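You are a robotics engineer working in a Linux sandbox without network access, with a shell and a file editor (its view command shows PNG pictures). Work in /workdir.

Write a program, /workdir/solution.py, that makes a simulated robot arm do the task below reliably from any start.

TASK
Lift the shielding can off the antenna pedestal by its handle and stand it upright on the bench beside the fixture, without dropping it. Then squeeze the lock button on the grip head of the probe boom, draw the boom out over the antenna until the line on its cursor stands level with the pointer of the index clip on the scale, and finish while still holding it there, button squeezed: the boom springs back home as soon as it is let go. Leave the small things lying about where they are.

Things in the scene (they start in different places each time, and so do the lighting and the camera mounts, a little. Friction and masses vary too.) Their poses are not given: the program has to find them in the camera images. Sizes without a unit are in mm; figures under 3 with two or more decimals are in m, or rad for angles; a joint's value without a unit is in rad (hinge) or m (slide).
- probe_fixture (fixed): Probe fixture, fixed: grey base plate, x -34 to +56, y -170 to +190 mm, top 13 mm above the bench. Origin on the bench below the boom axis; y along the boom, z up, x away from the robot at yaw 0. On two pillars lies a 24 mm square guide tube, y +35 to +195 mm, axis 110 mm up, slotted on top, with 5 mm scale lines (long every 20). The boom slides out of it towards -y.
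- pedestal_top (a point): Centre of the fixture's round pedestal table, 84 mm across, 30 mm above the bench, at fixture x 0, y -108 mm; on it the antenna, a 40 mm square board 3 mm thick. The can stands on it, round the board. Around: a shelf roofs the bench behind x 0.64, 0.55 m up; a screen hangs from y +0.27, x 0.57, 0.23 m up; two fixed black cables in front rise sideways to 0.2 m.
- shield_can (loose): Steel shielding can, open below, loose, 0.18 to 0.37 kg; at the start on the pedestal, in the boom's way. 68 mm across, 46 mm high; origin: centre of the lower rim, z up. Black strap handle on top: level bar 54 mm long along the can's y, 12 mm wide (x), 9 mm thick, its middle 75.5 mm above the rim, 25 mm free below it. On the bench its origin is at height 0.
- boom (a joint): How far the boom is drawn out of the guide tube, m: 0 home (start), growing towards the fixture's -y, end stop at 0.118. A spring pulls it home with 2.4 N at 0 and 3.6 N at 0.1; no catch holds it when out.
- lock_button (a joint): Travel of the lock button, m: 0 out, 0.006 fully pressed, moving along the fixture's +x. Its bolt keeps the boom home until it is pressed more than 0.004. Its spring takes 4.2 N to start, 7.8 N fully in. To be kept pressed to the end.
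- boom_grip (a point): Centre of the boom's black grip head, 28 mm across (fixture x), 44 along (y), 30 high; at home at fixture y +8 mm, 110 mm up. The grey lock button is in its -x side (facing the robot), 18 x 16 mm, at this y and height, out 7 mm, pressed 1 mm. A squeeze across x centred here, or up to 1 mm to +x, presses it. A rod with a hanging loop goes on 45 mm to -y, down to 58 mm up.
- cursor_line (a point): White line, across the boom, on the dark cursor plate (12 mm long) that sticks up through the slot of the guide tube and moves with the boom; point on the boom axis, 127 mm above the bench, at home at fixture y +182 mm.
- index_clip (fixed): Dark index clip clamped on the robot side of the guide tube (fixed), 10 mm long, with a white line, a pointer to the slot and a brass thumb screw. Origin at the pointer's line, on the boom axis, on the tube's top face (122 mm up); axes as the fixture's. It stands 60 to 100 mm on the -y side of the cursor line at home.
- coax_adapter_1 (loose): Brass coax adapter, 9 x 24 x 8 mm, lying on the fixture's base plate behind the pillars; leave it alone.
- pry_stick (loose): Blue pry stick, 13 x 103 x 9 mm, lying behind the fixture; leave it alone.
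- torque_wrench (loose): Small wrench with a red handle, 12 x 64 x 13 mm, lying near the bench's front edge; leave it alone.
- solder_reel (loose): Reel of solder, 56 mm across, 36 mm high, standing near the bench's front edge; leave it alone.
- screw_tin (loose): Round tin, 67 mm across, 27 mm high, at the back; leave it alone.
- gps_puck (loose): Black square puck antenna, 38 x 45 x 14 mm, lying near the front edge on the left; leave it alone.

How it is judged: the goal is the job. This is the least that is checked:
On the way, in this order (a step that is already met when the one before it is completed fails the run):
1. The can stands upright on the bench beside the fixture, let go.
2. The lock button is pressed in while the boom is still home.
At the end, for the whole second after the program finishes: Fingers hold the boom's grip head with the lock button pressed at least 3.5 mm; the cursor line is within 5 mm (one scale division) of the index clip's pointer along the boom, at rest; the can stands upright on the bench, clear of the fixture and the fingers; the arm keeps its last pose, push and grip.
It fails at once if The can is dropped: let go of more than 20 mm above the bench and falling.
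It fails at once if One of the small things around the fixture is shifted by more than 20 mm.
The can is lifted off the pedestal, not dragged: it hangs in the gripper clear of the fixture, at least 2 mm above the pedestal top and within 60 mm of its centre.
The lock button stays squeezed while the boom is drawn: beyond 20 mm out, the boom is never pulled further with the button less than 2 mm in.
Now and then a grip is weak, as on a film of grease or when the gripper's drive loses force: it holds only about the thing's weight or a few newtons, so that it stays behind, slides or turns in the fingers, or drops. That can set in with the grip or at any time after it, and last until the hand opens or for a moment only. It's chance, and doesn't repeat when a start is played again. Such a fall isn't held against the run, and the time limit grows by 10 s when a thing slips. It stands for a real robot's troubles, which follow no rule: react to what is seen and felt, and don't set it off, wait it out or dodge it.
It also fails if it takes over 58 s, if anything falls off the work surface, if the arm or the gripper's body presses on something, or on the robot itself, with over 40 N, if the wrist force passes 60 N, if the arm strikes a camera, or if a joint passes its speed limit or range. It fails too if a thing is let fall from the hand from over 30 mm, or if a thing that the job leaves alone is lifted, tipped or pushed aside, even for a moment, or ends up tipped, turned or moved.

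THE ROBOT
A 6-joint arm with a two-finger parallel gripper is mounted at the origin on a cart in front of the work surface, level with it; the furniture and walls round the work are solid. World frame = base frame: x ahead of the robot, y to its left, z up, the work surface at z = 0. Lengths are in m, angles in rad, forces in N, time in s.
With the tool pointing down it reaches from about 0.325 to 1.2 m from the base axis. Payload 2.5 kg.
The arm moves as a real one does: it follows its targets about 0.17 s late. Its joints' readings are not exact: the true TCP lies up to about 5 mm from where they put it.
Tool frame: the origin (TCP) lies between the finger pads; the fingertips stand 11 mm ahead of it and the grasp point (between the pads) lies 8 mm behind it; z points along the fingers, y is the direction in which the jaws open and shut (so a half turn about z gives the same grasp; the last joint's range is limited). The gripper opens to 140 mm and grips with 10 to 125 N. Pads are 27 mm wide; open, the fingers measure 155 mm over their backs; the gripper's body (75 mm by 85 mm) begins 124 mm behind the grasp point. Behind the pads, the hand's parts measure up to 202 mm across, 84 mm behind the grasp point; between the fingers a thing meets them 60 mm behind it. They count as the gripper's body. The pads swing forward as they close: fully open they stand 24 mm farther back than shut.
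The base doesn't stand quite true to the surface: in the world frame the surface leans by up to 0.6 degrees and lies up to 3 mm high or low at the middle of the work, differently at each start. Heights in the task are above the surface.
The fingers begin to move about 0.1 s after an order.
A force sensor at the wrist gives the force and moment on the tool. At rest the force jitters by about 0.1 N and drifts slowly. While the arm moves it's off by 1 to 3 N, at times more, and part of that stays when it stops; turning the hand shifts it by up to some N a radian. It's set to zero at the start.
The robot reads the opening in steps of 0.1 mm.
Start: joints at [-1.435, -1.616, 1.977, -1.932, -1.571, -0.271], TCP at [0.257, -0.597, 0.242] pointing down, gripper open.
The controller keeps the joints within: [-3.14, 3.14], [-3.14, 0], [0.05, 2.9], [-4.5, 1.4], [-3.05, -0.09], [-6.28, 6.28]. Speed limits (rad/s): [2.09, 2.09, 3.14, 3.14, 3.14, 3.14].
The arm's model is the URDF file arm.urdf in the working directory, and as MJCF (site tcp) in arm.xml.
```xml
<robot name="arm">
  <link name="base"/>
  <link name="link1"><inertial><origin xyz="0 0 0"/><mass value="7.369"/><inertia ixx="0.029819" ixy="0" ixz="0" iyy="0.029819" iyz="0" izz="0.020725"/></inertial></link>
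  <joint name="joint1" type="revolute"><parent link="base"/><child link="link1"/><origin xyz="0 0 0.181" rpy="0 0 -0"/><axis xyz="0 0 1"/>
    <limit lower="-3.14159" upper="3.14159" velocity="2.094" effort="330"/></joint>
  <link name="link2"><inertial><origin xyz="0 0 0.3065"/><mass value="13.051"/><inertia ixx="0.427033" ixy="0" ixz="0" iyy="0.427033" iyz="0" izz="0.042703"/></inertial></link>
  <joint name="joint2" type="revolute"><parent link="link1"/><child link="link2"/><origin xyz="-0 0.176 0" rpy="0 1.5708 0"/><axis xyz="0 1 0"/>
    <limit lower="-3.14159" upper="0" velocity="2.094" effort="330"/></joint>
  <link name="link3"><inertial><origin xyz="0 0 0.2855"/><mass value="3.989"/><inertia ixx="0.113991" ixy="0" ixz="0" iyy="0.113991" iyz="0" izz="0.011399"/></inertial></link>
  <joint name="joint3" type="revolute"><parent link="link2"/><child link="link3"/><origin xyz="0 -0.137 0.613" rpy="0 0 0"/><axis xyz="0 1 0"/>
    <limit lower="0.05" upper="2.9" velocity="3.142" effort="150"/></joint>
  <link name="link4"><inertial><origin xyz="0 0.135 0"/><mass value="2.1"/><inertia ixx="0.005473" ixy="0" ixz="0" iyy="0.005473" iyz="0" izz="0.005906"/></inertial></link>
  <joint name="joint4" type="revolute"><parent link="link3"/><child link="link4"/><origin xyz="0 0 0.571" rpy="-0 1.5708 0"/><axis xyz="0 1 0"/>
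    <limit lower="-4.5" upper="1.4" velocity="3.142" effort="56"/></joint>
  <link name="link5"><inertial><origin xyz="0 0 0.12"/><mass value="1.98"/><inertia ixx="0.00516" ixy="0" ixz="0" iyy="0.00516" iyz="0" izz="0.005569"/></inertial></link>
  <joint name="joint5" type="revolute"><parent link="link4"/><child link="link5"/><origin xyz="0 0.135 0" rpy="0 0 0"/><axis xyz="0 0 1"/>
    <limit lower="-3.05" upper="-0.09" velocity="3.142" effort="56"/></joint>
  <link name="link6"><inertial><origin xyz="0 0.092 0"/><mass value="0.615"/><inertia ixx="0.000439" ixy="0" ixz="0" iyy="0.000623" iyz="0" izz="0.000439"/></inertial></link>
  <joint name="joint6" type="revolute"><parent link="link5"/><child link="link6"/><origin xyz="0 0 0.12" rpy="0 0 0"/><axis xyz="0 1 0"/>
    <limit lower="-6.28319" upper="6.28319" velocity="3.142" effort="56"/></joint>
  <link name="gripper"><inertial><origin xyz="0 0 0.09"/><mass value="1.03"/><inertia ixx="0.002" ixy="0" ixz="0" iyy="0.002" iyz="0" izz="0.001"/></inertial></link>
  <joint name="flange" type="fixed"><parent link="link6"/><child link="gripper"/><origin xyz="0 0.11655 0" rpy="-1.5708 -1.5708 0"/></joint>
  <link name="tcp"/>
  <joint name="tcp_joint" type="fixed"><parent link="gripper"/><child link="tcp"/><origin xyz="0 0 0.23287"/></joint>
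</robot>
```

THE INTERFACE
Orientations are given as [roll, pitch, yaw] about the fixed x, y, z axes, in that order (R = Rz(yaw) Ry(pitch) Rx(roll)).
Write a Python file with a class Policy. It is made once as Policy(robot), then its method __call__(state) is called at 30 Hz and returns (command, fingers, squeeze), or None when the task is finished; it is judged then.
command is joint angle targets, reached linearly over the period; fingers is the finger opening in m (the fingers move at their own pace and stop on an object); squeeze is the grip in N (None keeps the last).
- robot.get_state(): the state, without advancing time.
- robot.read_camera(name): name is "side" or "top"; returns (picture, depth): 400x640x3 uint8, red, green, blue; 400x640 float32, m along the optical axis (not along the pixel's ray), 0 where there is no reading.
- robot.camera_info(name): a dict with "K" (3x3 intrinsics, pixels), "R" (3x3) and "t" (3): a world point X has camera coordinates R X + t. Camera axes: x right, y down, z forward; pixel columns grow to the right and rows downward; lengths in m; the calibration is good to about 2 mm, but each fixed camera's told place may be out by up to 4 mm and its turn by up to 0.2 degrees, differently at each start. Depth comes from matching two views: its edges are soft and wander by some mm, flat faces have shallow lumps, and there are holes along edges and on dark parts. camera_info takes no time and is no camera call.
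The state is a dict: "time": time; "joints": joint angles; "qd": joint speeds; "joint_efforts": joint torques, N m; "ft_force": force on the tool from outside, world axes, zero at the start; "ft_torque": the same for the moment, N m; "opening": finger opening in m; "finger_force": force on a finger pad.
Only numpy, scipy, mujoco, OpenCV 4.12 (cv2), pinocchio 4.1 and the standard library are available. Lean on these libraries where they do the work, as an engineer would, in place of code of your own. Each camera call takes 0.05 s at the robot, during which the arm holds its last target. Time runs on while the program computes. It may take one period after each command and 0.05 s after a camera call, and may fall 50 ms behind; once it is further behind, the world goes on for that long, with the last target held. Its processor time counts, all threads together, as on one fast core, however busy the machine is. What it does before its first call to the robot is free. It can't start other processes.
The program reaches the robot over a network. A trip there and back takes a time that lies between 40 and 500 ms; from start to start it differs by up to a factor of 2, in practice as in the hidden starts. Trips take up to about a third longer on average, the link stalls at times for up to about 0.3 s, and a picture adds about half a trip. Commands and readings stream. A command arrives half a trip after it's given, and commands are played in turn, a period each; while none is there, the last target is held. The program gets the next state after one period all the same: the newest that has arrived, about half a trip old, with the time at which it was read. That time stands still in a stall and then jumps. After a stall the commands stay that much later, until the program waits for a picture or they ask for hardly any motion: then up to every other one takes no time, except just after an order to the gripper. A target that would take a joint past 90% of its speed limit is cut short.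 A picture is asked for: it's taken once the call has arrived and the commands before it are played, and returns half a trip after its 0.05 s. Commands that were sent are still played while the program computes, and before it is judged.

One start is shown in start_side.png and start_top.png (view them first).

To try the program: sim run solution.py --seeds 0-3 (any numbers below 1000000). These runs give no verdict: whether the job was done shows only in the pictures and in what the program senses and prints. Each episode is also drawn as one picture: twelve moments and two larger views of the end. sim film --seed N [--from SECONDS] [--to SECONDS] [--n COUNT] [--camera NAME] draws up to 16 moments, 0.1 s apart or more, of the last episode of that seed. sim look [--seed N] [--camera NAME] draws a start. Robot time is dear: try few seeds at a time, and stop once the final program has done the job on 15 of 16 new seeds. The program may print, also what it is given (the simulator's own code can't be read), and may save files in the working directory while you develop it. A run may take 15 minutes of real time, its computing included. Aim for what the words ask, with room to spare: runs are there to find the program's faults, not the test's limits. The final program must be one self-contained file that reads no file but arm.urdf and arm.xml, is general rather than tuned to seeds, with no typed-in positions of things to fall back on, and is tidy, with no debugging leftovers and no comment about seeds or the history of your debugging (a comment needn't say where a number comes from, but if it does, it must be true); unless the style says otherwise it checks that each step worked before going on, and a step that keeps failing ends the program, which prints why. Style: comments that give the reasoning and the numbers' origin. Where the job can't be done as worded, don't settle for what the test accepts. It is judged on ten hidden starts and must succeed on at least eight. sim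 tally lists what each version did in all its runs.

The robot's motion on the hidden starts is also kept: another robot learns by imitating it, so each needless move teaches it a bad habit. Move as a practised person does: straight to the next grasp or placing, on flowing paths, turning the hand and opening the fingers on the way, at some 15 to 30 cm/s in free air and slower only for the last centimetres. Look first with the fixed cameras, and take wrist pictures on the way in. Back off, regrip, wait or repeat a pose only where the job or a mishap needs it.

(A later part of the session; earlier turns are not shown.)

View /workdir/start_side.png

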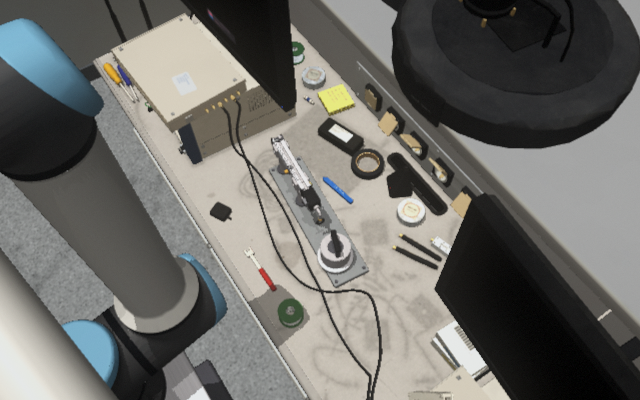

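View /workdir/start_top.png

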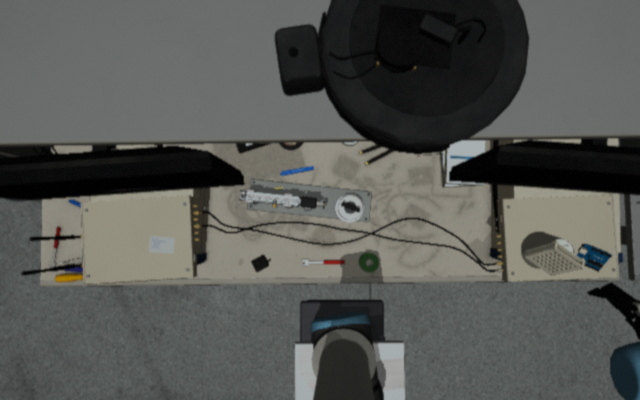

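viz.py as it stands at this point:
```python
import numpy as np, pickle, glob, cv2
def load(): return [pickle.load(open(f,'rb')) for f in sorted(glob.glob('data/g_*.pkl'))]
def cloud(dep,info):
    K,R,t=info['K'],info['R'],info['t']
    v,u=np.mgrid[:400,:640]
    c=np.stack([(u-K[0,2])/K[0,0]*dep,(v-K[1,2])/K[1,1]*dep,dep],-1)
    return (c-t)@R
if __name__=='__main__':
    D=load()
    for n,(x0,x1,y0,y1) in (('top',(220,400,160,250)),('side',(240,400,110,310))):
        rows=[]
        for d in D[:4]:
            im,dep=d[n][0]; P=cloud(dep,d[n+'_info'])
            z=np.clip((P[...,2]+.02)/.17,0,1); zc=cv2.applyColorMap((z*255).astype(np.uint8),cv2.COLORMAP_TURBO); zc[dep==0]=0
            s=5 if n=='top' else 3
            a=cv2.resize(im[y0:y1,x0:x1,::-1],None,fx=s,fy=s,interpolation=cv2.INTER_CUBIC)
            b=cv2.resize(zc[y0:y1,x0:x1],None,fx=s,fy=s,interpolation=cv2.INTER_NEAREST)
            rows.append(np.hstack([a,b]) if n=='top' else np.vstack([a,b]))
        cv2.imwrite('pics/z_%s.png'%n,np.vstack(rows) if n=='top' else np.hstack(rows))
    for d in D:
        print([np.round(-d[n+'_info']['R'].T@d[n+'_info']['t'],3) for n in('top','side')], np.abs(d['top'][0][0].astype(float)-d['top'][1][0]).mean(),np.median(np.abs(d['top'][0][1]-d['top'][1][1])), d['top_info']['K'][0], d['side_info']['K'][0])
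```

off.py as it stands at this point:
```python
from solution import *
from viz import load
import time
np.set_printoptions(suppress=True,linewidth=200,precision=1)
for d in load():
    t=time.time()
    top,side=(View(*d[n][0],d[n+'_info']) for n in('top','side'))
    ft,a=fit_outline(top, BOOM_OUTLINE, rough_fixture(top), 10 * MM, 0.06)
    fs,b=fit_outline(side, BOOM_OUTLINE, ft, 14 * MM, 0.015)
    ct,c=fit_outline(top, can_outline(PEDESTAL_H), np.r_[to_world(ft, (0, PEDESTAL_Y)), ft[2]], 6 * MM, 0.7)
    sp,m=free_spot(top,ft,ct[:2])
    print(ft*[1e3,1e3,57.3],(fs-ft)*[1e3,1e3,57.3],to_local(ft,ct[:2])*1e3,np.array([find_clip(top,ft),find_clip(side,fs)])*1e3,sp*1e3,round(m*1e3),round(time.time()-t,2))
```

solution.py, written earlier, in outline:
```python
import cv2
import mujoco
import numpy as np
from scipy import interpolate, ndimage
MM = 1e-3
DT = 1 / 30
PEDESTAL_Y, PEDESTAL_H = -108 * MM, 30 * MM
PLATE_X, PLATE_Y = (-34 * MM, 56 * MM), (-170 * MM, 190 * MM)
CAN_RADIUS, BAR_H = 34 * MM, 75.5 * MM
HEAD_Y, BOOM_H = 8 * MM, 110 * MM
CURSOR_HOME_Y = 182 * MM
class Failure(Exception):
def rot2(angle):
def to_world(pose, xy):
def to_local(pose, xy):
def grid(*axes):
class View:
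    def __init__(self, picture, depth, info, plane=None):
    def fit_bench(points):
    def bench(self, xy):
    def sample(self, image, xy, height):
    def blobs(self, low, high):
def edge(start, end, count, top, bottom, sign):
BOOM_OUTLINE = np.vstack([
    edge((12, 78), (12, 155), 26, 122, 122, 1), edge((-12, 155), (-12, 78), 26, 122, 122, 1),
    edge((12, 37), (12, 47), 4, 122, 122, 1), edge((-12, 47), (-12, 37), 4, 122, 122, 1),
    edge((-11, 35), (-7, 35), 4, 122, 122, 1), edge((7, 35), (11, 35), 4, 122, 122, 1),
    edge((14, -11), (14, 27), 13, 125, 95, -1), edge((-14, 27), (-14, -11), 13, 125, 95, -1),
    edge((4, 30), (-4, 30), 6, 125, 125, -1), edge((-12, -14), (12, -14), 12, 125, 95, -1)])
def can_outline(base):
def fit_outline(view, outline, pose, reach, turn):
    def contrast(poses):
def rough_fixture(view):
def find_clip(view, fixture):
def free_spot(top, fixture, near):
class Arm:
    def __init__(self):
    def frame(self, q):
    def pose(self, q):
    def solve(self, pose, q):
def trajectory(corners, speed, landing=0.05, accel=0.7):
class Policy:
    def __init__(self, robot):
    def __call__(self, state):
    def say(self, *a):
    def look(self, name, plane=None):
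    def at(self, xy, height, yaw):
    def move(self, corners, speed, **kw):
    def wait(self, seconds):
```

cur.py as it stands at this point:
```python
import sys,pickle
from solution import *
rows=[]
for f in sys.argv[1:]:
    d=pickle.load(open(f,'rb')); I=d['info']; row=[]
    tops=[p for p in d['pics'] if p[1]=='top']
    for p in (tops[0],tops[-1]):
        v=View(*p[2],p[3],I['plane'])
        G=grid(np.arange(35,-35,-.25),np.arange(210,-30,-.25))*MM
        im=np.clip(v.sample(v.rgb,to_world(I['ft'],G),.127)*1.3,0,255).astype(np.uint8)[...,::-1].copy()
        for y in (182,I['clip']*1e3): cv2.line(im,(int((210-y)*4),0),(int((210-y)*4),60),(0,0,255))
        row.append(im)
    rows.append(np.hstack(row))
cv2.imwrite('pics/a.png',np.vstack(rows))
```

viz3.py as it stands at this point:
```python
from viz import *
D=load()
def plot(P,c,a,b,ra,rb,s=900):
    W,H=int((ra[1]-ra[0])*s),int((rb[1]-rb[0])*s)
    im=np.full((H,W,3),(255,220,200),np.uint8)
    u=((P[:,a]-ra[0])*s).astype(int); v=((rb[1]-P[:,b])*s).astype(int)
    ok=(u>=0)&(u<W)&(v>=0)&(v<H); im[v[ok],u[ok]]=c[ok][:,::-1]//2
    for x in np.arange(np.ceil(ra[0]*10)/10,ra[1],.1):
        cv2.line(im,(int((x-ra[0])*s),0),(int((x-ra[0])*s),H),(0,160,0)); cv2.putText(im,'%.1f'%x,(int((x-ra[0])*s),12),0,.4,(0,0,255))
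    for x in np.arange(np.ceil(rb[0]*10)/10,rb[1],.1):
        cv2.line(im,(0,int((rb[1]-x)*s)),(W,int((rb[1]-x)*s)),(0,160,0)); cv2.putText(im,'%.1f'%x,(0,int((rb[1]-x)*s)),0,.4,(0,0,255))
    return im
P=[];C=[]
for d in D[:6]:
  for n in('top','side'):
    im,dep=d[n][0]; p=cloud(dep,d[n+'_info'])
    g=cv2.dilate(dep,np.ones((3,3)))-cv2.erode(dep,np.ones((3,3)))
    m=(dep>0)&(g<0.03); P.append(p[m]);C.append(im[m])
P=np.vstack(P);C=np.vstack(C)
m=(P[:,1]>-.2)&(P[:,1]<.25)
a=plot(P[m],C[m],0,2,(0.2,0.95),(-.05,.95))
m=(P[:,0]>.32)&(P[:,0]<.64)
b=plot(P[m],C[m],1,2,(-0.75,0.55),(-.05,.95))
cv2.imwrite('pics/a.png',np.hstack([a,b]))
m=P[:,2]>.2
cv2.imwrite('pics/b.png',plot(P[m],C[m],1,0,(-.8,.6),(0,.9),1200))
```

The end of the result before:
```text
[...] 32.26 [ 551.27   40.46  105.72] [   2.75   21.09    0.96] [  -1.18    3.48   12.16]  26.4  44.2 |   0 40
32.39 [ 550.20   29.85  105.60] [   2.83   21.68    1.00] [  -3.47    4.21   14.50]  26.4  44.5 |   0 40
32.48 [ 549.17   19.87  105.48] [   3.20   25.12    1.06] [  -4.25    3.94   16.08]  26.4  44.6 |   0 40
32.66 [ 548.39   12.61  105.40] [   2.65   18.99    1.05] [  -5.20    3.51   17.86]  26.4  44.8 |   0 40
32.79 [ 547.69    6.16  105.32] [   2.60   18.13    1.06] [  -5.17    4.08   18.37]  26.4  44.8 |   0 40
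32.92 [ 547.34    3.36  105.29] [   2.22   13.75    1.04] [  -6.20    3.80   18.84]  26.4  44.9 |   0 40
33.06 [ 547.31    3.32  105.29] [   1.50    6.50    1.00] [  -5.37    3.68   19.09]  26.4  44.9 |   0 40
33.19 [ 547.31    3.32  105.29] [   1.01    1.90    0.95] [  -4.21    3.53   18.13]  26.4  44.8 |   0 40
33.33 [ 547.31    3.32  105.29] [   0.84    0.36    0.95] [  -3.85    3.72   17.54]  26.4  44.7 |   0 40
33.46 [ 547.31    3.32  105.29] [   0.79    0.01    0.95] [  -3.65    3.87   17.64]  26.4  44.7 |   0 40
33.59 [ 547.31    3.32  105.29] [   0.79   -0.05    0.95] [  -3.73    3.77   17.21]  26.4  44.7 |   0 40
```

```bash
cd /workdir; cat > wrist.py <<'E'
import pickle,glob
from solution import *
a=Arm(); P=[]
for f in glob.glob('data/r_*.pkl'):
    d=pickle.load(open(f,'rb'))
    for t,n,o,info in d['pics'][2:]:
        st=[l[0] for l in d['log'] if l[0]['time']>=t][0]
        v=View(*o,info,d['info']['plane']); p,R=a.frame(st['joints'])
        g=cv2.morphologyEx(o[1],cv2.MORPH_GRADIENT,np.ones((3,3),np.uint8))
        X=v.xyz[(o[1]>0)&(g<.03)]-p; q1=st['joints'][0]
        X=np.c_[X[:,:2]@rot2(q1),X[:,2]]
        P.append(X[(abs(X[:,0]+.05)<.2)&(abs(X[:,1])<.25)&(X[:,2]>.04)&(X[:,2]<.45)])
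P=np.vstack(P)
def plot(P,a,b,ra,rb,s=1500):
    W,H=int((ra[1]-ra[0])*s),int((rb[1]-rb[0])*s); im=np.full((H,W,3),255,np.uint8)
    u=((P[:,a]-ra[0])*s).astype(int); v=((rb[1]-P[:,b])*s).astype(int); ok=(u>=0)&(u<W)&(v>=0)&(v<H); im[v[ok],u[ok]]=0
    for x in np.arange(-.5,.5,.05):
        cv2.line(im,(int((x-ra[0])*s),0),(int((x-ra[0])*s),H),(0,160,0)); cv2.putText(im,'%.2f'%x,(int((x-ra[0])*s),12),0,.4,(0,0,255))
        cv2.line(im,(0,int((rb[1]-x)*s)),(W,int((rb[1]-x)*s)),(0,160,0)); cv2.putText(im,'%.2f'%x,(0,int((rb[1]-x)*s)),0,.4,(0,0,255))
    return im
cv2.imwrite('pics/a.png',np.hstack([plot(P[abs(P[:,1])<.06],0,2,(-.2,.15),(0,.5)),plot(P[abs(P[:,0])<.06],1,2,(-.15,.15),(0,.5)),plot(P[P[:,2]>.2],0,1,(-.25,.15),(-.3,.2))]))
d=pickle.load(open('data/r_1799222907714.pkl','rb')); e=pickle.load(open('data/r_1799222900274.pkl','rb'))
cv2.imwrite('pics/b.png',np.hstack([cv2.resize(x['pics'][2][2][0][120:300,220:480,::-1],None,fx=3,fy=3) for x in (d,e)]))
E
python wrist.py
```

View /workdir/pics/a.png

View /workdir/pics/b.png

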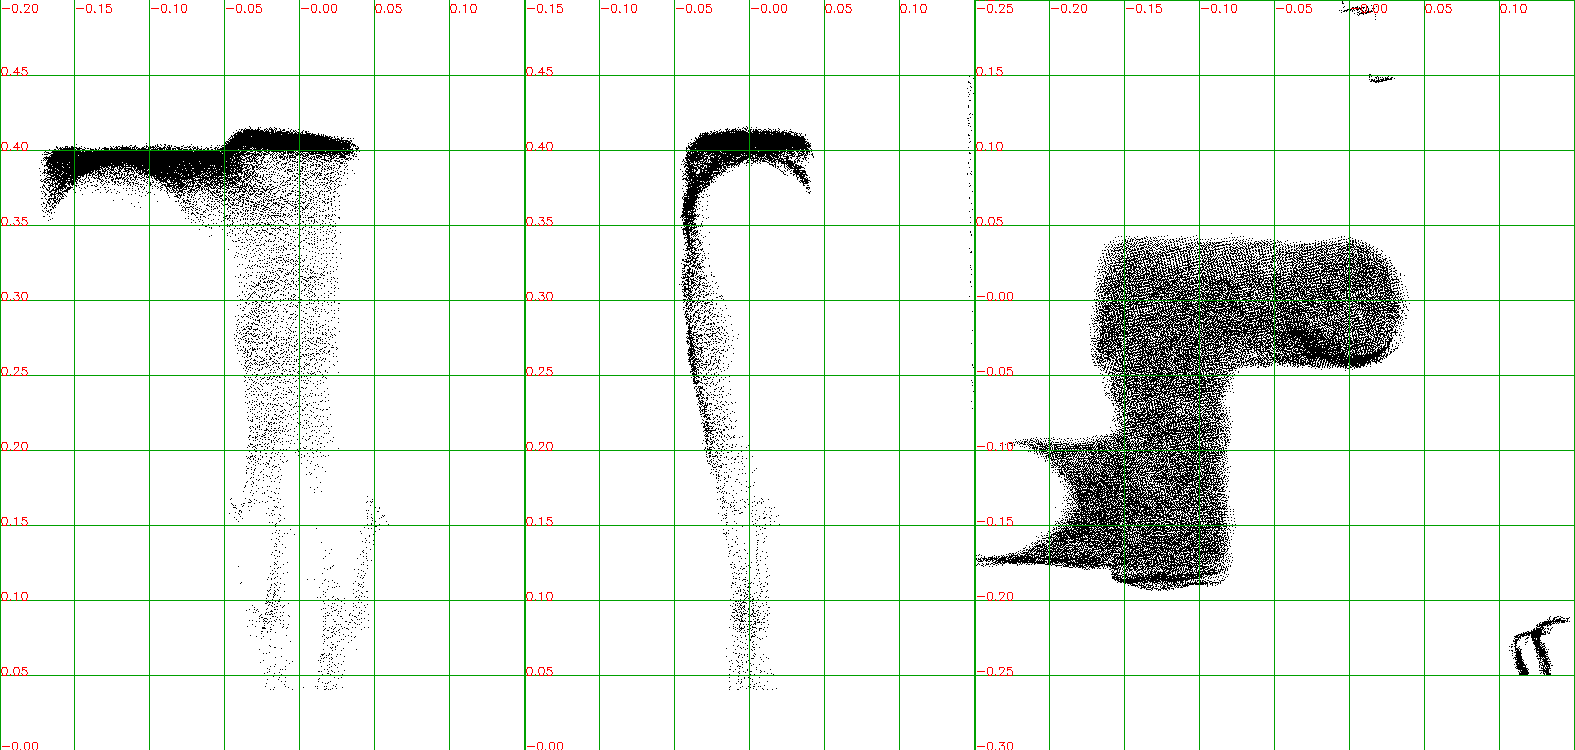

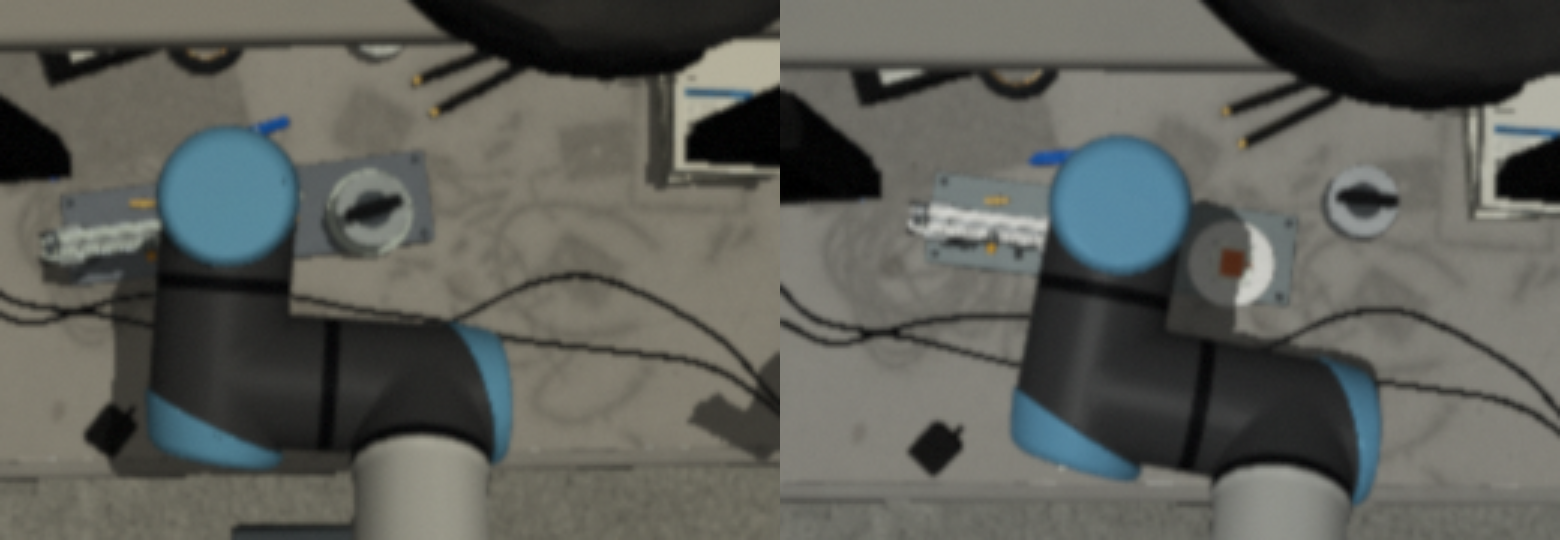

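```bash
cd /workdir; cat > solution.py <<'E'
"""Set the shielding can aside, then draw the probe boom out to the index clip and hold it there.

Plan
  1. One picture from each fixed camera gives the fixture, the can, the clip and a free spot on the
     bench. Depth only gives rough places (its edges wander); the fine fits use the colour pictures.
  2. The can is carried low by its handle and let go when the wrist feels the bench.
  3. The open fingers slide along the boom to its head, centre on it by feel and squeeze the button.
  4. The boom is drawn by the measured distance and the top camera confirms where the cursor stands.
A grip that gives way is noticed from the fingers or in that picture, and the step is done again.

Lengths are in m. Sizes of things and of the hand come from the task text unless a comment says
"measured". A planar pose is (x, y, yaw); a tool pose is (x, y, z, yaw) with the fingers pointing down
and yaw the direction in which the jaws open.
"""
import cv2
import mujoco
import numpy as np
from scipy import interpolate, ndimage

cv2.setNumThreads(1)

MM = 1e-3
DT = 1 / 30
UP = np.array([0.0, 0.0, 1.0, 0.0])
TRIES = 4                       # per step; a repeat costs 5 to 8 s of the 58 s

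# The fixture in its own frame, and the can.
PLATE_LOW, PLATE_HIGH = np.array([-34, -170]) * MM, np.array([56, 190]) * MM
PEDESTAL, PEDESTAL_H = np.array([0, -108]) * MM, 30 * MM
HEAD_Y, CURSOR_HOME_Y = 8 * MM, 182 * MM
CAN_RADIUS, LID_H = 34 * MM, 46 * MM
SHELF_X = 0.64

# Heights of the TCP. The grasp point lies 8 mm above it.
HANDLE_TCP_H = (75.5 - 8) * MM  # above the can's rim; the fingertips stay 10 mm above the lid
HEAD_TCP_H = (110 - 8) * MM
# 40 mm of lift frees the bar from the pads if the can stays behind, so a slip shows in the opening.
# It also keeps the top of the wrist (measured: 0.40 to 0.41 above the TCP) just below the shelf.
CARRY_TCP_H = PEDESTAL_H + HANDLE_TCP_H + 40 * MM

# Openings leave room for the camera and arm errors together (about 10 mm) with as much again to spare.
HANDLE_OPENING, HEAD_OPENING = 55 * MM, 80 * MM
RELEASE_OPENING = 36 * MM       # narrow, as a cable arches past the hand near the free bench
# Readings when holding (measured; the pads give a little): 11 mm on the 12 mm bar. On the head with
# the button fully in (29 mm), 28.2 mm at the light grip and 27 mm at the firm one.
HANDLE_HELD = (8 * MM, 15 * MM)
HEAD_PRESSED = 28.2 * MM
# The light grip holds several times the can's 3.6 N, yet lets the bar slide at some 40 N (measured)
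# if the can meets the bench early. The firm grip is about four times the button's 7.8 N.
LIGHT_GRIP, FIRM_GRIP = 10, 30
BUMP_FORCE = 15                 # well above the 1 to 3 N the sensor is off while moving


class Failure(Exception):
    """The job cannot go on; the message says why."""


# ---------------------------------------------------------------------------------------- geometry

def rot2(angle):
    c, s = np.cos(angle), np.sin(angle)
    return np.array([[c, -s], [s, c]])


def to_world(pose, xy):
    return np.asarray(xy) @ rot2(pose[2]).T + pose[:2]


def to_local(pose, xy):
    return (np.asarray(xy) - pose[:2]) @ rot2(pose[2])


def grid(*axes):
    return np.stack(np.meshgrid(*axes, indexing="ij"), -1)


def plate_distance(fixture, xy):
    local = to_local(fixture, xy)
    return np.linalg.norm(local - np.clip(local, PLATE_LOW, PLATE_HIGH), axis=-1)


# ------------------------------------------------------------------------------------------ vision

class View:
    """One picture, with heights counted from the bench as this camera sees it."""

    def __init__(self, picture, depth, info, plane=None):
        self.K, self.R, self.t = (np.asarray(info[key], float) for key in "KRt")
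        self.eye = -self.R.T @ self.t
        self.rgb = picture.astype(np.float32)
        self.grey = self.rgb.mean(2)
        v, u = np.mgrid[:depth.shape[0], :depth.shape[1]]
        rays = np.stack([u, v, np.ones_like(u)], -1) @ np.linalg.inv(self.K).T
        self.xyz = (rays * depth[..., None] - self.t) @ self.R
        x, y, z = np.moveaxis(self.xyz, -1, 0)
        # The open part of the bench, between its front edge and the two instruments (measured).
        self.inside = (depth > 0) & (x > 0.34) & (x < 0.75) & (y > -0.33) & (y < 0.37)
        self.plane = self.fit_bench(self.xyz[self.inside & (abs(z) < 25 * MM)][::5]) if plane is None else plane
        self.height = (z - self.bench(self.xyz[..., :2])).astype(np.float32)

    @staticmethod
    def fit_bench(points):
        """Plane z = a x + b y + c, refitted with a shrinking band to shed the things lying on it."""
        A, z = np.c_[points[:, :2], np.ones(len(points))], points[:, 2]
        plane = np.array([0, 0, np.median(z)])
        for band in (12 * MM, 7 * MM, 5 * MM, 5 * MM):
            keep = abs(A @ plane - z) < band
            plane = np.linalg.lstsq(A[keep], z[keep], rcond=None)[0]
        return plane

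    def bench(self, xy):
        return xy @ self.plane[:2] + self.plane[2]

    def sample(self, image, xy, height):
        """The image's values at a 2-D array of points standing `height` above the bench."""
        points = np.concatenate([xy, (self.bench(xy) + height)[..., None]], -1)
        p = (points @ self.R.T + self.t) @ self.K.T
        uv = (p[..., :2] / p[..., 2:]).astype(np.float32)
        return cv2.remap(image, uv, None, cv2.INTER_CUBIC, borderMode=cv2.BORDER_REPLICATE)


def edge(start, end, count, top, bottom, sign):
    """Points along one edge (in mm, running anticlockwise round its part): x, y, outward normal, heights
    of the part's top and bottom, and sign +1 if the part is brighter than what surrounds it, else -1."""
    dx, dy = np.subtract(end, start) / np.linalg.norm(np.subtract(end, start))
    return np.c_[np.linspace(start, end, count) * MM, np.tile([dy, -dx, top * MM, bottom * MM, sign], (count, 1))]


# The bright top of the tube (leaving out the pillars' collars) and the black head at home.
# The base plate is not used: its edges are easily confused with shadows.
BOOM_OUTLINE = np.vstack([
    edge((12, 78), (12, 155), 26, 122, 122, 1), edge((-12, 155), (-12, 78), 26, 122, 122, 1),
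    edge((12, 37), (12, 47), 4, 122, 122, 1), edge((-12, 47), (-12, 37), 4, 122, 122, 1),
    edge((-11, 35), (-7, 35), 4, 122, 122, 1), edge((7, 35), (11, 35), 4, 122, 122, 1),
    edge((14, -11), (14, 27), 13, 125, 95, -1), edge((-14, 27), (-14, -11), 13, 125, 95, -1),
    edge((4, 30), (-4, 30), 6, 125, 125, -1), edge((-12, -14), (12, -14), 12, 125, 95, -1)])


def can_outline(rim_height):
    """The black handle, and the rim of the lid with sign 0 (either side may be the brighter)."""
    angles = np.linspace(0, 2 * np.pi, 24, endpoint=False)
    ring = np.c_[np.cos(angles), np.sin(angles)]
    outline = np.vstack([
        edge((6, -25), (6, 25), 18, 80, 71, -1), edge((-6, 25), (-6, -25), 18, 80, 71, -1),
        edge((4, 27), (-4, 27), 5, 80, 46, -1), edge((-4, -27), (4, -27), 5, 80, 46, -1),
        np.c_[CAN_RADIUS * ring, ring, np.tile([LID_H, LID_H, 0], (len(ring), 1))]])
    outline[:, 4:6] += rim_height
    return outline


def fit_outline(view, outline, pose, reach, turn):
    """Coarse-to-fine search, within `reach` and `turn` of `pose`, for the planar pose at which the outline
    has most contrast. Returns it, and that contrast as a share of the brightness around the outline."""
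    points, normals = outline[:, :2], outline[:, 2:4]
    top, bottom, sign = outline[:, 4:].T
    # Where a side faces the camera, the part's silhouette is that side's lower edge.
    facing = (normals * (to_local(pose, view.eye[:2]) - points)).sum(1) > 0
    heights = np.where(facing, bottom, top)
    lever = np.linalg.norm(points, axis=1).max()

    def brightness(poses, offset):
        x, y = (points + offset * normals).T
        c, s = np.cos(poses[:, 2:]), np.sin(poses[:, 2:])
        return view.sample(view.grey, np.stack([c * x - s * y, s * x + c * y], -1) + poses[:, None, :2], heights)

    for step in (2 * MM, 0.7 * MM, 0.25 * MM):          # a pixel is 2 to 3 mm
        shifts, arcs = (np.arange(-round(span / step), round(span / step) + 1) * step for span in (reach, turn * lever))
        poses = pose + grid(shifts, shifts, arcs / lever).reshape(-1, 3)
        inner, outer = brightness(poses, -2 * MM), brightness(poses, 2 * MM)
        contrast = np.where(sign == 0, abs(inner - outer), (inner - outer) * sign).mean(1)
        best = contrast.argmax()
        pose, reach, turn = poses[best], step, step / lever
    return pose, contrast[best] / np.maximum(inner[best], outer[best]).mean()


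MIN_CONTRAST = 0.2              # true fits measure 0.3 and more


def find_fixture(top):
    """The tube and the can are the two things that reach 55 to 140 mm; the line between them starts the fit."""
    mask = (top.inside & (top.height > 55 * MM) & (top.height < 140 * MM)).astype(np.uint8)
    count, labels = cv2.connectedComponents(cv2.morphologyEx(mask, cv2.MORPH_OPEN, np.ones((3, 3), np.uint8)))
    if count < 3:
        raise Failure("the top camera does not show both the guide tube and the can")
    tube_level = (labels > 0) & (top.height > 112 * MM)
    tube = np.bincount(labels[tube_level], minlength=count).argmax()
    can = np.bincount(labels[(labels > 0) & (labels != tube) & ~tube_level], minlength=count).argmax()
    centre = top.xyz[labels == can][:, :2].mean(0)
    axis = top.xyz[tube_level & (labels == tube)][:, :2].mean(0) - centre
    yaw = np.arctan2(-axis[0], axis[1])
    fixture, contrast = fit_outline(top, BOOM_OUTLINE, np.r_[centre - rot2(yaw) @ PEDESTAL, yaw], 10 * MM, 0.06)
    if contrast < MIN_CONTRAST:
        raise Failure("the guide tube and grip head cannot be made out")
    return fixture


def find_can(top, fixture):
    """The can's planar pose and the height of its rim above the bench, or None if no handle shows on top.
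    It is the highest wide thing on and around the pedestal."""
    x, y = np.moveaxis(to_local(fixture, top.xyz[..., :2]), -1, 0)
    near = top.inside & (abs(x) < 0.13) & (y < -45 * MM) & (y > -0.29) & (top.height < 125 * MM)
    cover = cv2.blur(near.astype(np.float32), (15, 15))                 # 15 pixels: about 42 mm
    level = cv2.blur(np.where(near, top.height, 0), (15, 15)) / np.maximum(cover, 0.8)
    lid = cv2.dilate((level > level.max() - 4 * MM).astype(np.uint8), np.ones((15, 15), np.uint8)).astype(bool) & near
    centre = np.median(top.xyz[lid][:, :2], 0)
    rim_height = np.percentile(top.height[lid], 35) - LID_H             # below the median: the handle sticks up
    can, contrast = fit_outline(top, can_outline(rim_height), np.r_[centre, fixture[2]], 10 * MM, np.pi / 2)
    return (can, rim_height) if contrast >= MIN_CONTRAST and rim_height > -10 * MM else None


def find_clip(view, fixture):
    """Fixture y of the clip's pointer. Its line is finer than a pixel, so this takes the middle of the brass
    screw, which is level with it (measured: 19 mm from the axis, 115 mm up). None if no brass shows."""
    cells = grid(np.arange(-28, -11, 0.5), np.arange(72, 132, 0.5)) * MM
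    colour = view.sample(view.rgb, to_world(fixture, cells), 115 * MM)
    yellow = cv2.GaussianBlur(colour[..., :2].mean(2) - colour[..., 2], (0, 0), 2)
    yellow -= np.median(yellow)
    if yellow.max() < 25:                                               # the screw measures 70 and more
        return None
    labels, _ = ndimage.label(yellow > yellow.max() / 2)
    screw = labels == labels.flat[yellow.argmax()]
    return np.average(cells[screw][:, 1], weights=yellow[screw] - yellow.max() / 2)


def find_cursor(top, fixture, around):
    """Fixture y of the cursor line if it is within 15 mm of `around`, else None. Looks along the tube's far
    rail, which has no scale and no clip, for the step from white to dark at the cursor plate's leading end."""
    ys = around + np.arange(-28, 17, 0.25) * MM
    cells = grid(np.arange(2, 10) * MM, ys)
    profile = np.log(np.maximum(top.sample(top.grey, to_world(fixture, cells), 127 * MM).mean(0), 1))
    drop = profile[:-20] - profile[20:]                                 # across 5 mm
    if drop.max() < 0.15:
        return None
    start = np.flatnonzero(drop > 0.7 * drop.max())[0]                  # the first step: the plate has marks behind it
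    i = start + drop[start:start + 16].argmax()
    return ys[i + 10] + 6 * MM


def find_free_spot(top, fixture):
    """The place nearest the pedestal where can, hand and wrist all have room."""
    step = 2 * MM
    cells = grid(np.arange(0.34, 0.75, step), np.arange(-0.33, 0.37, step))
    to_plate = plate_distance(fixture, cells)

    # Things on the bench. Cables are too thin for the depth picture, but show as narrow dark lines.
    shade = top.rgb / np.median(top.rgb[top.inside & (abs(top.height) < 4 * MM)], 0)
    thin = cv2.morphologyEx(shade.mean(2), cv2.MORPH_BLACKHAT, np.ones((5, 5), np.uint8)) > 0.3
    coloured = np.ptp(shade, axis=2) > 0.25
    raised = top.inside & (cv2.medianBlur(top.height, 3) > 15 * MM)
    clutter = (top.sample((thin | coloured | raised).astype(np.float32), cells, 0) > 0.5) & (to_plate > 20 * MM)
    clutter = cv2.morphologyEx(clutter.astype(np.uint8), cv2.MORPH_OPEN, np.ones((2, 2), np.uint8)) > 0
    clutter[0] = True                                                   # the bench's front edge

    # The screens: whatever stands at the wrist's height in front of the shelf. Smeared depth edges don't count.
    solid = cv2.morphologyEx(top.height, cv2.MORPH_GRADIENT, np.ones((3, 3), np.uint8)) < 0.05
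    points = top.xyz[top.inside & solid & (top.height > 0.2) & (top.height < 0.58) & (top.xyz[..., 0] < SHELF_X - 0.02)]
    tall = np.zeros(clutter.shape, bool)
    tall[tuple(((points[:, :2] - cells[0, 0]) / step).astype(int).T)] = True

    room = np.minimum.reduce([
        to_plate - CAN_RADIUS,
        ndimage.distance_transform_edt(~clutter) * step - 65 * MM,      # half the nearly shut hand (measured)
        ndimage.distance_transform_edt(~tall) * step - 48 * MM,         # the wrist's radius (measured)
        SHELF_X - cells[..., 0]])
    if room.max() < 5 * MM:
        raise Failure("there is no free place for the can on the bench")
    spots = cells[room >= min(room.max() - 1 * MM, 22 * MM)]            # 22 mm all round is plenty
    return spots[np.linalg.norm(spots - to_world(fixture, PEDESTAL), axis=1).argmin()]


# ------------------------------------------------------------------------------------------ motion

class Arm:
    """Kinematics of the arm with the fingers pointing down."""

    def __init__(self):
        self.model = mujoco.MjModel.from_xml_path("arm.xml")
        self.data = mujoco.MjData(self.model)

    def frame(self, joints):
        self.data.qpos[:] = joints
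        mujoco.mj_kinematics(self.model, self.data)
        return self.data.site_xpos[0].copy(), self.data.site_xmat[0].reshape(3, 3).copy()

    def pose(self, joints):
        position, R = self.frame(joints)
        return np.r_[position, np.arctan2(-R[1, 1], -R[0, 1])]

    def solve(self, pose, joints):
        """Newton steps from the previous joints, which are never more than one period away."""
        c, s = np.cos(pose[3]), np.sin(pose[3])
        goal = np.array([[s, -c, 0], [-c, -s, 0], [0, 0, -1]])
        J = np.zeros((6, 6))
        for _ in range(3):
            position, R = self.frame(joints)
            mujoco.mj_comPos(self.model, self.data)
            mujoco.mj_jacSite(self.model, self.data, J[:3], J[3:], 0)
            joints = joints + np.linalg.solve(J, np.r_[pose[:3] - position, np.cross(R.T, goal.T).sum(0) / 2])
        return joints


def trajectory(corners, speed, landing_speed=0.06, landing=12 * MM, accel=0.7):
    """One tool pose per period along a smooth curve from the first corner to the last, rounding those
    between. It slows for bends, and to `landing_speed` for the last stretch."""
    degree = min(2, len(corners) - 1)
    knots = np.r_[[0] * degree, np.linspace(0, 1, len(corners) - degree + 1), [1] * degree]
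    path = interpolate.BSpline(knots, np.array(corners), degree)(np.linspace(0, 1, 400))
    steps = np.diff(path[:, :3], axis=0)
    ds = np.linalg.norm(steps, axis=1) + 1e-9
    s = np.r_[0, np.cumsum(ds)]
    bend = np.linalg.norm(np.diff(steps / ds[:, None], axis=0), axis=1) / ds[1:]
    limit = np.r_[0, np.minimum(speed ** 2, accel / (bend + 1e-6)), 0]          # on the speed squared
    limit = np.where(s[-1] - s < landing, np.minimum(limit, landing_speed ** 2), limit)
    v = np.sqrt((limit + 2 * accel * abs(s[:, None] - s)).min(1))              # v^2 changes by 2 a s at most
    t = np.r_[0, np.cumsum(2 * ds / (v[1:] + v[:-1]))]
    ticks = np.arange(-1, np.ceil(t[-1] / DT) + 3) * DT
    poses = np.column_stack([np.interp(ticks, t, column) for column in path.T])
    return ndimage.uniform_filter1d(poses, 5, axis=0, mode="nearest")           # eases the changes of acceleration


# ----------------------------------------------------------------------------------------- the job

class Policy:
    """The steps are generators: they set target, fingers and squeeze, and yield once per period."""

    def __init__(self, robot):
        self.robot, self.arm = robot, Arm()
        self.joints = np.array(robot.get_state()["joints"])
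        self.target = self.arm.pose(self.joints)
        self.fingers, self.squeeze = HANDLE_OPENING, LIGHT_GRIP
        self.script = self.job()

    def __call__(self, state):
        self.time, self.opening = state["time"], state["opening"]
        self.force, self.finger_force = np.array(state["ft_force"]), state["finger_force"]
        self.pose = self.arm.pose(state["joints"])
        try:
            next(self.script)
        except StopIteration:
            return None
        except Failure as why:
            self.say(f"giving up: {why}")
            return None
        self.joints = self.arm.solve(self.target, self.joints)
        return self.joints, self.fingers, self.squeeze

    def job(self):
        self.survey()
        yield from self.set_can_aside()
        yield from self.draw_boom()

    def say(self, text):
        print(f"[{self.time:5.1f} s] {text}")

    # -- looking

    def look(self, name, plane=None):
        return View(*self.robot.read_camera(name), self.robot.camera_info(name), plane)

    def survey(self):
        """Each camera is out by some mm as a whole, but true within itself. So the fixture's pose is the mean
        of both views, and everything else is measured relative to the fixture within one view."""
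        top, side = self.look("top"), self.look("side")
        self.top_plane, self.top_fixture = top.plane, find_fixture(top)
        sightings = [(top, self.top_fixture)]
        side_fixture, contrast = fit_outline(side, BOOM_OUTLINE, self.top_fixture, 14 * MM, 0.015)
        if contrast >= MIN_CONTRAST:
            sightings.append((side, side_fixture))
        self.fixture = np.mean([fixture for _, fixture in sightings], 0)
        self.plane = np.mean([view.plane for view, _ in sightings], 0)

        # The top view has little parallax; a side reading that disagrees with it is dropped.
        clips = [y for y in (find_clip(*sighting) for sighting in sightings) if y is not None]
        if not clips:
            raise Failure("the index clip cannot be seen")
        self.clip_y = np.mean([y for y in clips if abs(y - clips[0]) < 3 * MM])
        self.spot = self.from_top(find_free_spot(top, self.top_fixture))
        self.locate_can(top)
        self.say(f"the boom has to come out {(CURSOR_HOME_Y - self.clip_y) / MM:.1f} mm")

    def from_top(self, xy):
        return to_world(self.fixture, to_local(self.top_fixture, xy))

    def locate_can(self, top):
        """Notes where the can is, and tells whether it stands on the bench, clear of the fixture."""
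        found = find_can(top, self.top_fixture)
        if found is None:
            raise Failure("the can's handle cannot be seen from above; the can may lie on its side")
        can, self.rim_height = found
        self.can = np.r_[self.from_top(can[:2]), can[2]]
        # Within 12 mm of the middle its rim is all on the pedestal, whose height is known better than depth tells.
        if np.linalg.norm(to_local(self.fixture, self.can[:2]) - PEDESTAL) < 12 * MM:
            self.rim_height = PEDESTAL_H
        return self.rim_height < 7 * MM and plate_distance(self.fixture, self.can[:2]) > CAN_RADIUS + 4 * MM

    # -- moving

    def over(self, xy, height, yaw):
        return np.r_[xy, xy @ self.plane[:2] + self.plane[2] + height, yaw]

    def on_axis(self, y, height):
        return self.over(to_world(self.fixture, (0, y)), height, self.fixture[2])

    def follow(self, poses, stop):
        """Plays the poses. Returns False as soon as stop() holds, aiming then for where the arm is."""
        for pose in poses:
            if stop():
                self.target = self.pose
                return False
            self.target = pose
            yield
        return True

    def move_free(self, poses, what):
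        """A move on which nothing should be touched."""
        rest = self.force
        if not (yield from self.follow(poses, lambda: np.linalg.norm(self.force - rest) > BUMP_FORCE)):
            yield
            raise Failure(f"the hand ran into something {what}")

    def wait(self, done, timeout):
        """Holds still until done(). The time is the robot's own, so a stalled link does not use it up."""
        end = self.time + timeout
        while not done() and self.time < end:
            yield
        return done()

    def near_target(self, distance):
        return np.linalg.norm((self.pose - self.target)[:3]) < distance

    def close_fingers(self):
        """Closes lightly and waits until the fingers have moved and come to rest."""
        self.fingers, self.squeeze = 0, LIGHT_GRIP
        wide = self.opening
        yield from self.wait(lambda: self.opening < wide - 5 * MM, 1.5)
        since, opening = self.time, self.opening
        while self.time - since < 0.08:
            yield
            if self.opening < opening - 0.3 * MM:
                since, opening = self.time, self.opening

    def open_fingers(self, opening):
        self.fingers = opening
        if not (yield from self.wait(lambda: self.opening > opening - 15 * MM, 2)):
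            raise Failure("the fingers do not open")

    # -- the can

    def set_can_aside(self):
        """Ends with the can seen standing on the bench and the open fingers round the boom's head."""
        # The hand starts beside the right-hand instrument and comes round in front of it. At this corner
        # (measured) it is past the instrument and higher than the cables' 0.2 m.
        x, _, _, yaw = self.target
        way_in = [np.array([x, -0.30, 0.26, (yaw + self.can[2]) / 2]), self.doorway()]
        for _ in range(TRIES):
            if (yield from self.take_can(way_in)) and (yield from self.put_can_down()):
                yield from self.go_to_head()
                if self.locate_can(self.look("top", self.top_plane)):
                    self.say("the can stands on the bench")
                    return
                self.say("the can does not stand clear on the bench")
            yield from self.step_back()
            way_in = []
            if self.locate_can(self.look("top", self.top_plane)):
                self.say("the can came down upright on the bench")
                self.fingers = HEAD_OPENING
                corners = [self.on_axis(PEDESTAL[1], CARRY_TCP_H), self.on_axis(-70 * MM, HEAD_TCP_H),
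                           self.on_axis(HEAD_Y, HEAD_TCP_H)]
                yield from self.move_free(trajectory([self.target, *corners], 0.22), "on the way to the boom")
                return
        raise Failure(f"the can could not be set on the bench in {TRIES} tries")

    def doorway(self):
        """A pose in front of the pedestal, where the cables lie low, the wrist is clear of the shelf,
        and the top camera sees past the arm."""
        return self.on_axis(PEDESTAL[1], 0.2) - [0.11, 0, 0, 0]

    def off_pedestal(self, xy):
        """Paths to and from a place off the pedestal lead over it, to stay away from the arching cable."""
        far = np.linalg.norm(to_local(self.fixture, xy) - PEDESTAL) > 50 * MM
        return [self.on_axis(PEDESTAL[1], CARRY_TCP_H)] if far else []

    def take_can(self, way_in):
        xy, yaw = self.can[:2], self.can[2]
        self.fingers = HANDLE_OPENING
        corners = [self.target, *way_in, *self.off_pedestal(xy), self.over(xy, CARRY_TCP_H + 10 * MM, yaw),
                   self.over(xy, self.rim_height + HANDLE_TCP_H, yaw)]
        rest = self.force
        if not (yield from self.follow(trajectory(corners, 0.3), lambda: np.linalg.norm(self.force - rest) > BUMP_FORCE)):
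            self.say("the hand ran into something on the way to the can")
            return False
        yield from self.wait(lambda: self.near_target(8 * MM), 1)       # the arm arrives before the fingers do
        yield from self.close_fingers()
        if not self.holds_can():
            self.say(f"the fingers missed the handle (opening {self.opening / MM:.1f} mm)")
        return self.holds_can()

    def holds_can(self):
        return HANDLE_HELD[0] < self.opening < HANDLE_HELD[1]

    def put_can_down(self):
        """Straight up, across and down in one sweep; lets go once the bench bears the can."""
        high = self.over(self.target[:2], CARRY_TCP_H, self.target[3])
        above = self.over(self.spot, CARRY_TCP_H, self.fixture[2])      # jaws square to the boom, ready for the head
        down = self.over(self.spot, HANDLE_TCP_H + 0.3 * MM, self.fixture[2])
        # Two corners close together keep the first 25 mm upright, so that a can left behind is not dragged.
        # The last 20 mm are slow: a can that has slid in the fingers hangs up to that much lower.
        poses = trajectory([self.target, high - 10 * MM * UP, 0.9 * high + 0.1 * above, above, down], 0.18, 0.03, 20 * MM)
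        rising = np.flatnonzero(poses[:, 2] > high[2] - 3 * MM)[-1]
        if (yield from self.follow(poses[:rising], lambda: not self.holds_can())):
            hanging = self.force[2]
            if (yield from self.follow(poses[rising:], lambda: not self.holds_can() or self.force[2] > hanging + 6)):
                yield from self.feel_for_bench(down[2])
        if not self.holds_can():
            self.say("the can slipped out of the fingers")
            return False
        if self.pose[2] > down[2] + 25 * MM:
            raise Failure("the can met something well above the bench")
        yield from self.open_fingers(RELEASE_OPENING)
        return True

    def feel_for_bench(self, expected):
        """The arm is stiff (measured: 15 N/mm), so the target creeps down no more than 1 mm ahead of it."""
        hanging, end = self.force[2], self.time + 2
        while self.holds_can() and self.force[2] < hanging + 3 and self.pose[2] > expected - 5 * MM and self.time < end:
            if self.pose[2] - self.target[2] < 1 * MM:
                self.target = self.target - 0.006 * DT * UP
            yield
        self.target = self.pose

    def step_back(self):
        """After a mishap: up, clear of the can, and out of the top camera's way."""
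        at_head = to_local(self.fixture, self.target[:2])[1] > -50 * MM
        if not at_head:
            self.fingers = RELEASE_OPENING
        high = self.over(self.target[:2], CARRY_TCP_H + 8 * MM, self.target[3])
        corners = [self.target, high, *self.off_pedestal(self.target[:2]), self.doorway()]
        yield from self.follow(trajectory(corners, 0.25, 0.25), lambda: False)
        yield from self.wait(lambda: self.near_target(10 * MM), 1)

    # -- the boom

    def go_to_head(self):
        """Up off the handle, then along the boom with a finger either side of its rod and head."""
        corners = [self.target, self.target + 45 * MM * UP, self.on_axis(-140 * MM, HEAD_TCP_H + 8 * MM),
                   self.on_axis(-90 * MM, HEAD_TCP_H), self.on_axis(HEAD_Y, HEAD_TCP_H)]
        poses = trajectory(corners, 0.22)
        past_cable = np.flatnonzero(to_local(self.fixture, poses[:, :2])[:, 1] > -160 * MM)[0]
        yield from self.move_free(poses[:past_cable], "on leaving the can")
        self.fingers = HEAD_OPENING
        yield from self.move_free(poses[past_cable:], "on the way to the boom")

    def draw_boom(self):
        stroke = self.on_axis(self.clip_y, 0) - self.on_axis(CURSOR_HOME_Y, 0)
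        home = self.target
        for _ in range(TRIES):
            if (yield from self.press_button()):
                home = self.target
                if (yield from self.pull(stroke)) and (yield from self.confirm(stroke / np.linalg.norm(stroke))):
                    return
            # The spring takes the boom home; the open fingers follow it for a fresh grip.
            yield from self.open_fingers(HEAD_OPENING)
            yield from self.move_free(trajectory([self.target, home], 0.2), "on the way back to the grip head")
        raise Failure(f"the boom could not be held at the clip in {TRIES} tries")

    def press_button(self):
        """The head cannot move sideways, so the hand has to centre on it. A finger that touches first stalls
        the gripper: the wrist force tells which one, and half the excess opening tells by how much."""
        across = np.r_[np.cos(self.fixture[2]), np.sin(self.fixture[2]), 0, 0]
        yield from self.wait(lambda: self.near_target(8 * MM) and self.opening > HEAD_OPENING - 15 * MM, 1)
        rest = self.force
        yield from self.close_fingers()
        for _ in range(3):
            excess, push = self.opening - HEAD_PRESSED, (self.force - rest) @ across[:3]
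            if excess < 1 * MM or abs(push) < 2:
                break
            centre = self.pose + np.sign(push) * excess / 2 * across
            yield from self.follow(trajectory([self.target, centre], 0.04), lambda: False)
            yield from self.wait(lambda: self.opening < HEAD_PRESSED + 1 * MM, 0.5)
        if self.opening < HEAD_PRESSED + 1 * MM:
            self.target, self.squeeze = self.pose, FIRM_GRIP
            yield from self.wait(lambda: self.finger_force > 0.8 * FIRM_GRIP, 1)
            self.held_opening = self.opening
            if self.holds_head() and self.opening > HEAD_PRESSED - 3 * MM:
                return True
        self.say(f"the button did not go in (opening {self.opening / MM:.1f} mm, {self.finger_force:.0f} N)")
        return False

    def holds_head(self):
        """The opening grows if the button pushes the fingers apart, and shrinks by 1 mm if the pad leaves it."""
        return abs(self.opening - self.held_opening) < 0.7 * MM and self.finger_force > 0.5 * FIRM_GRIP

    def pull(self, stroke):
        """Moves along the boom. Across it the target trails the measured position, so that the guide tube
        steers the hand and no side load builds up to ease the finger off the button."""
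        along = stroke / np.linalg.norm(stroke)
        start, aside = self.target, np.zeros(4)
        poses = trajectory([start, start + stroke], 0.1, 0.05)
        for pose in [*poses, *[poses[-1]] * 60]:
            if not self.holds_head():
                self.target = self.pose
                self.say("the grip on the boom gave way")
                return False
            if np.allclose(pose, poses[-1]) and abs((self.pose - pose) @ along) < 0.5 * MM and self.target @ along >= pose @ along - 0.1 * MM:
                break
            offset = np.r_[(self.pose - start)[:3], 0]
            aside += 0.3 * (offset - (offset @ along) * along - aside)
            self.target = pose + aside
            yield
        return True

    def confirm(self, outward):
        """Checks the cursor against the clip. The reading is good to about 1 mm, so 2.5 mm counts as level.
        A small slip is made up, as long as the 27 mm pad still covers most of the 18 mm button."""
        made_up = 0
        for _ in range(3):
            cursor_y = find_cursor(self.look("top", self.top_plane), self.top_fixture, self.clip_y)
            yield                                                       # for a state newer than the picture
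            if cursor_y is None or not self.holds_head():
                break
            short = cursor_y - self.clip_y
            if abs(short) < 2.5 * MM:
                self.say(f"holding the boom with the cursor {short / MM:+.1f} mm from the pointer")
                return True
            made_up += short
            if abs(made_up) > 8 * MM:
                break
            self.say(f"the cursor is {short / MM:+.1f} mm from the pointer; correcting")
            if not (yield from self.pull(short * outward)):
                return False
        self.say("the boom has slid back in the fingers")
        return False
E
cat > off.py <<'E'
import solution as S, glob, pickle
from solution import *
from viz import load
import time
np.set_printoptions(suppress=True,linewidth=200,precision=1)
C=[]; fo=S.fit_outline
def spy(*a):
    r=fo(*a); C.append(round(float(r[1]),2)); return r
S.fit_outline=spy
for d in load():
    t=time.time(); C.clear()
    top,side=(View(*d[n][0],d[n+'_info']) for n in('top','side'))
    ft=find_fixture(top)
    fs,b=spy(side, BOOM_OUTLINE, ft, 14 * MM, 0.015)
    ct,rim=find_can(top,ft)
    sp=find_free_spot(top,ft)
    print(ft*[1e3,1e3,57.3],to_local(ft,ct[:2])*1e3,round((ct[2]-ft[2])*57.3),round(rim*1e3,1),np.array([find_clip(top,ft),find_clip(side,fs),find_cursor(top,ft,.172)])*1e3,sp*1e3,round(plate_distance(ft,sp)*1e3-34),C,round(time.time()-t,2))
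for f in sorted(glob.glob('data/r_*.pkl'))[:3]:
    d=pickle.load(open(f,'rb'));I=d['info']; tops=[p for p in d['pics'] if p[1]=='top']
    for p in tops[1:]:
        C.clear();v=View(*p[2],p[3],I['plane']); c=find_can(v,I['ft']); cu=find_cursor(v,I['ft'],I['clip'])
        print(p[0],c and (c[0]*[1e3,1e3,57.3],round(c[1]*1e3,1)),C,cu and round((cu-I['clip'])*1e3,1))
E
python off.py
```

```text
[569.6  61.9  -6.9] [   0.5 -109. ] 12 25.5 [118.1 118.5 183. ] [ 614. -168.] 21 [0.39, 0.44, 0.35] 0.5
[559.   64.2  -5.6] [   0.5 -108.9] 2 20.7 [111.6 111.4 182.5] [ 610. -166.] 23 [0.38, 0.43, 0.36] 0.41
[561.9 121.1   6.3] [  -0.8 -108.1] 9 22.5 [ 98.2  98.7 183. ] [ 592. -104.] 23 [0.41, 0.42, 0.35] 0.42
[549.3  56.1   1. ] [   1.1 -109.3] -3 24.5 [ 98.4  98.9 183.2] [ 606. -168.] 21 [0.36, 0.41, 0.31] 0.38
[572.7  82.4  -6.1] [   0.6 -108.6] 13 22.4 [ 96.7  97.1 182.8] [ 606. -150.] 24 [0.36, 0.4, 0.33] 0.37
[556.7  51.9  -1. ] [   1.5 -108.9] -8 20.3 [ 90.8  91.2 183. ] [ 610. -172.] 19 [0.34, 0.46, 0.36] 0.38
[567.4 111.3  -3.7] [  -0.3 -107.7] -7 26.9 [116.2 117.  182.8] [ 600. -118.] 23 [0.37, 0.41, 0.33] 0.37
[566.3  65.7  -1.6] [  -0.6 -107.8] -16 29.5 [107.7 106.7 184.8] [ 614. -162.] 22 [0.31, 0.43, 0.28] 0.26
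[556.7 118.3   3.9] [   0.8 -108.1] -9 24.8 [ 97.2  98.2 183. ] [ 596. -106.] 22 [0.36, 0.38, 0.33] 0.29
[578.   57.6  -4.8] [   0.3 -106.8] 10 24.8 [ 87.7  87.1 184.5] [ 608. -170.] 20 [0.36, 0.34, 0.34] 0.33
[580.9  65.8   3.7] [  -0.7 -108.7] -1 28.5 [118.  118.7 183.8] [ 618. -158.] 22 [0.35, 0.38, 0.33] 0.28
[548.1 111.8  -6.6] [   1.2 -109.3] -17 21.6 [ 96.5  94.3 184. ] [ 600. -124.] 29 [0.38, 0.39, 0.33] 0.28
11.3167 (array([ 617.1, -171.3,   -7. ]), np.float32(-5.2)) [0.41] None
17.5167 (array([ 617.2, -171.7,   -7.4]), np.float32(-7.2)) [0.41] 1.3
11.7333 (array([572.8,  13.2,  16.4]), np.float32(23.2)) [0.35] -13.0
18.15 None [0.08] 1.3
21.35 (array([ 614. , -167.9,   -6.8]), np.float32(-7.4)) [0.4] None
33.5917 (array([ 613.9, -167.7,   -6.4]), np.float32(-5.0)) [0.41] 1.3
```

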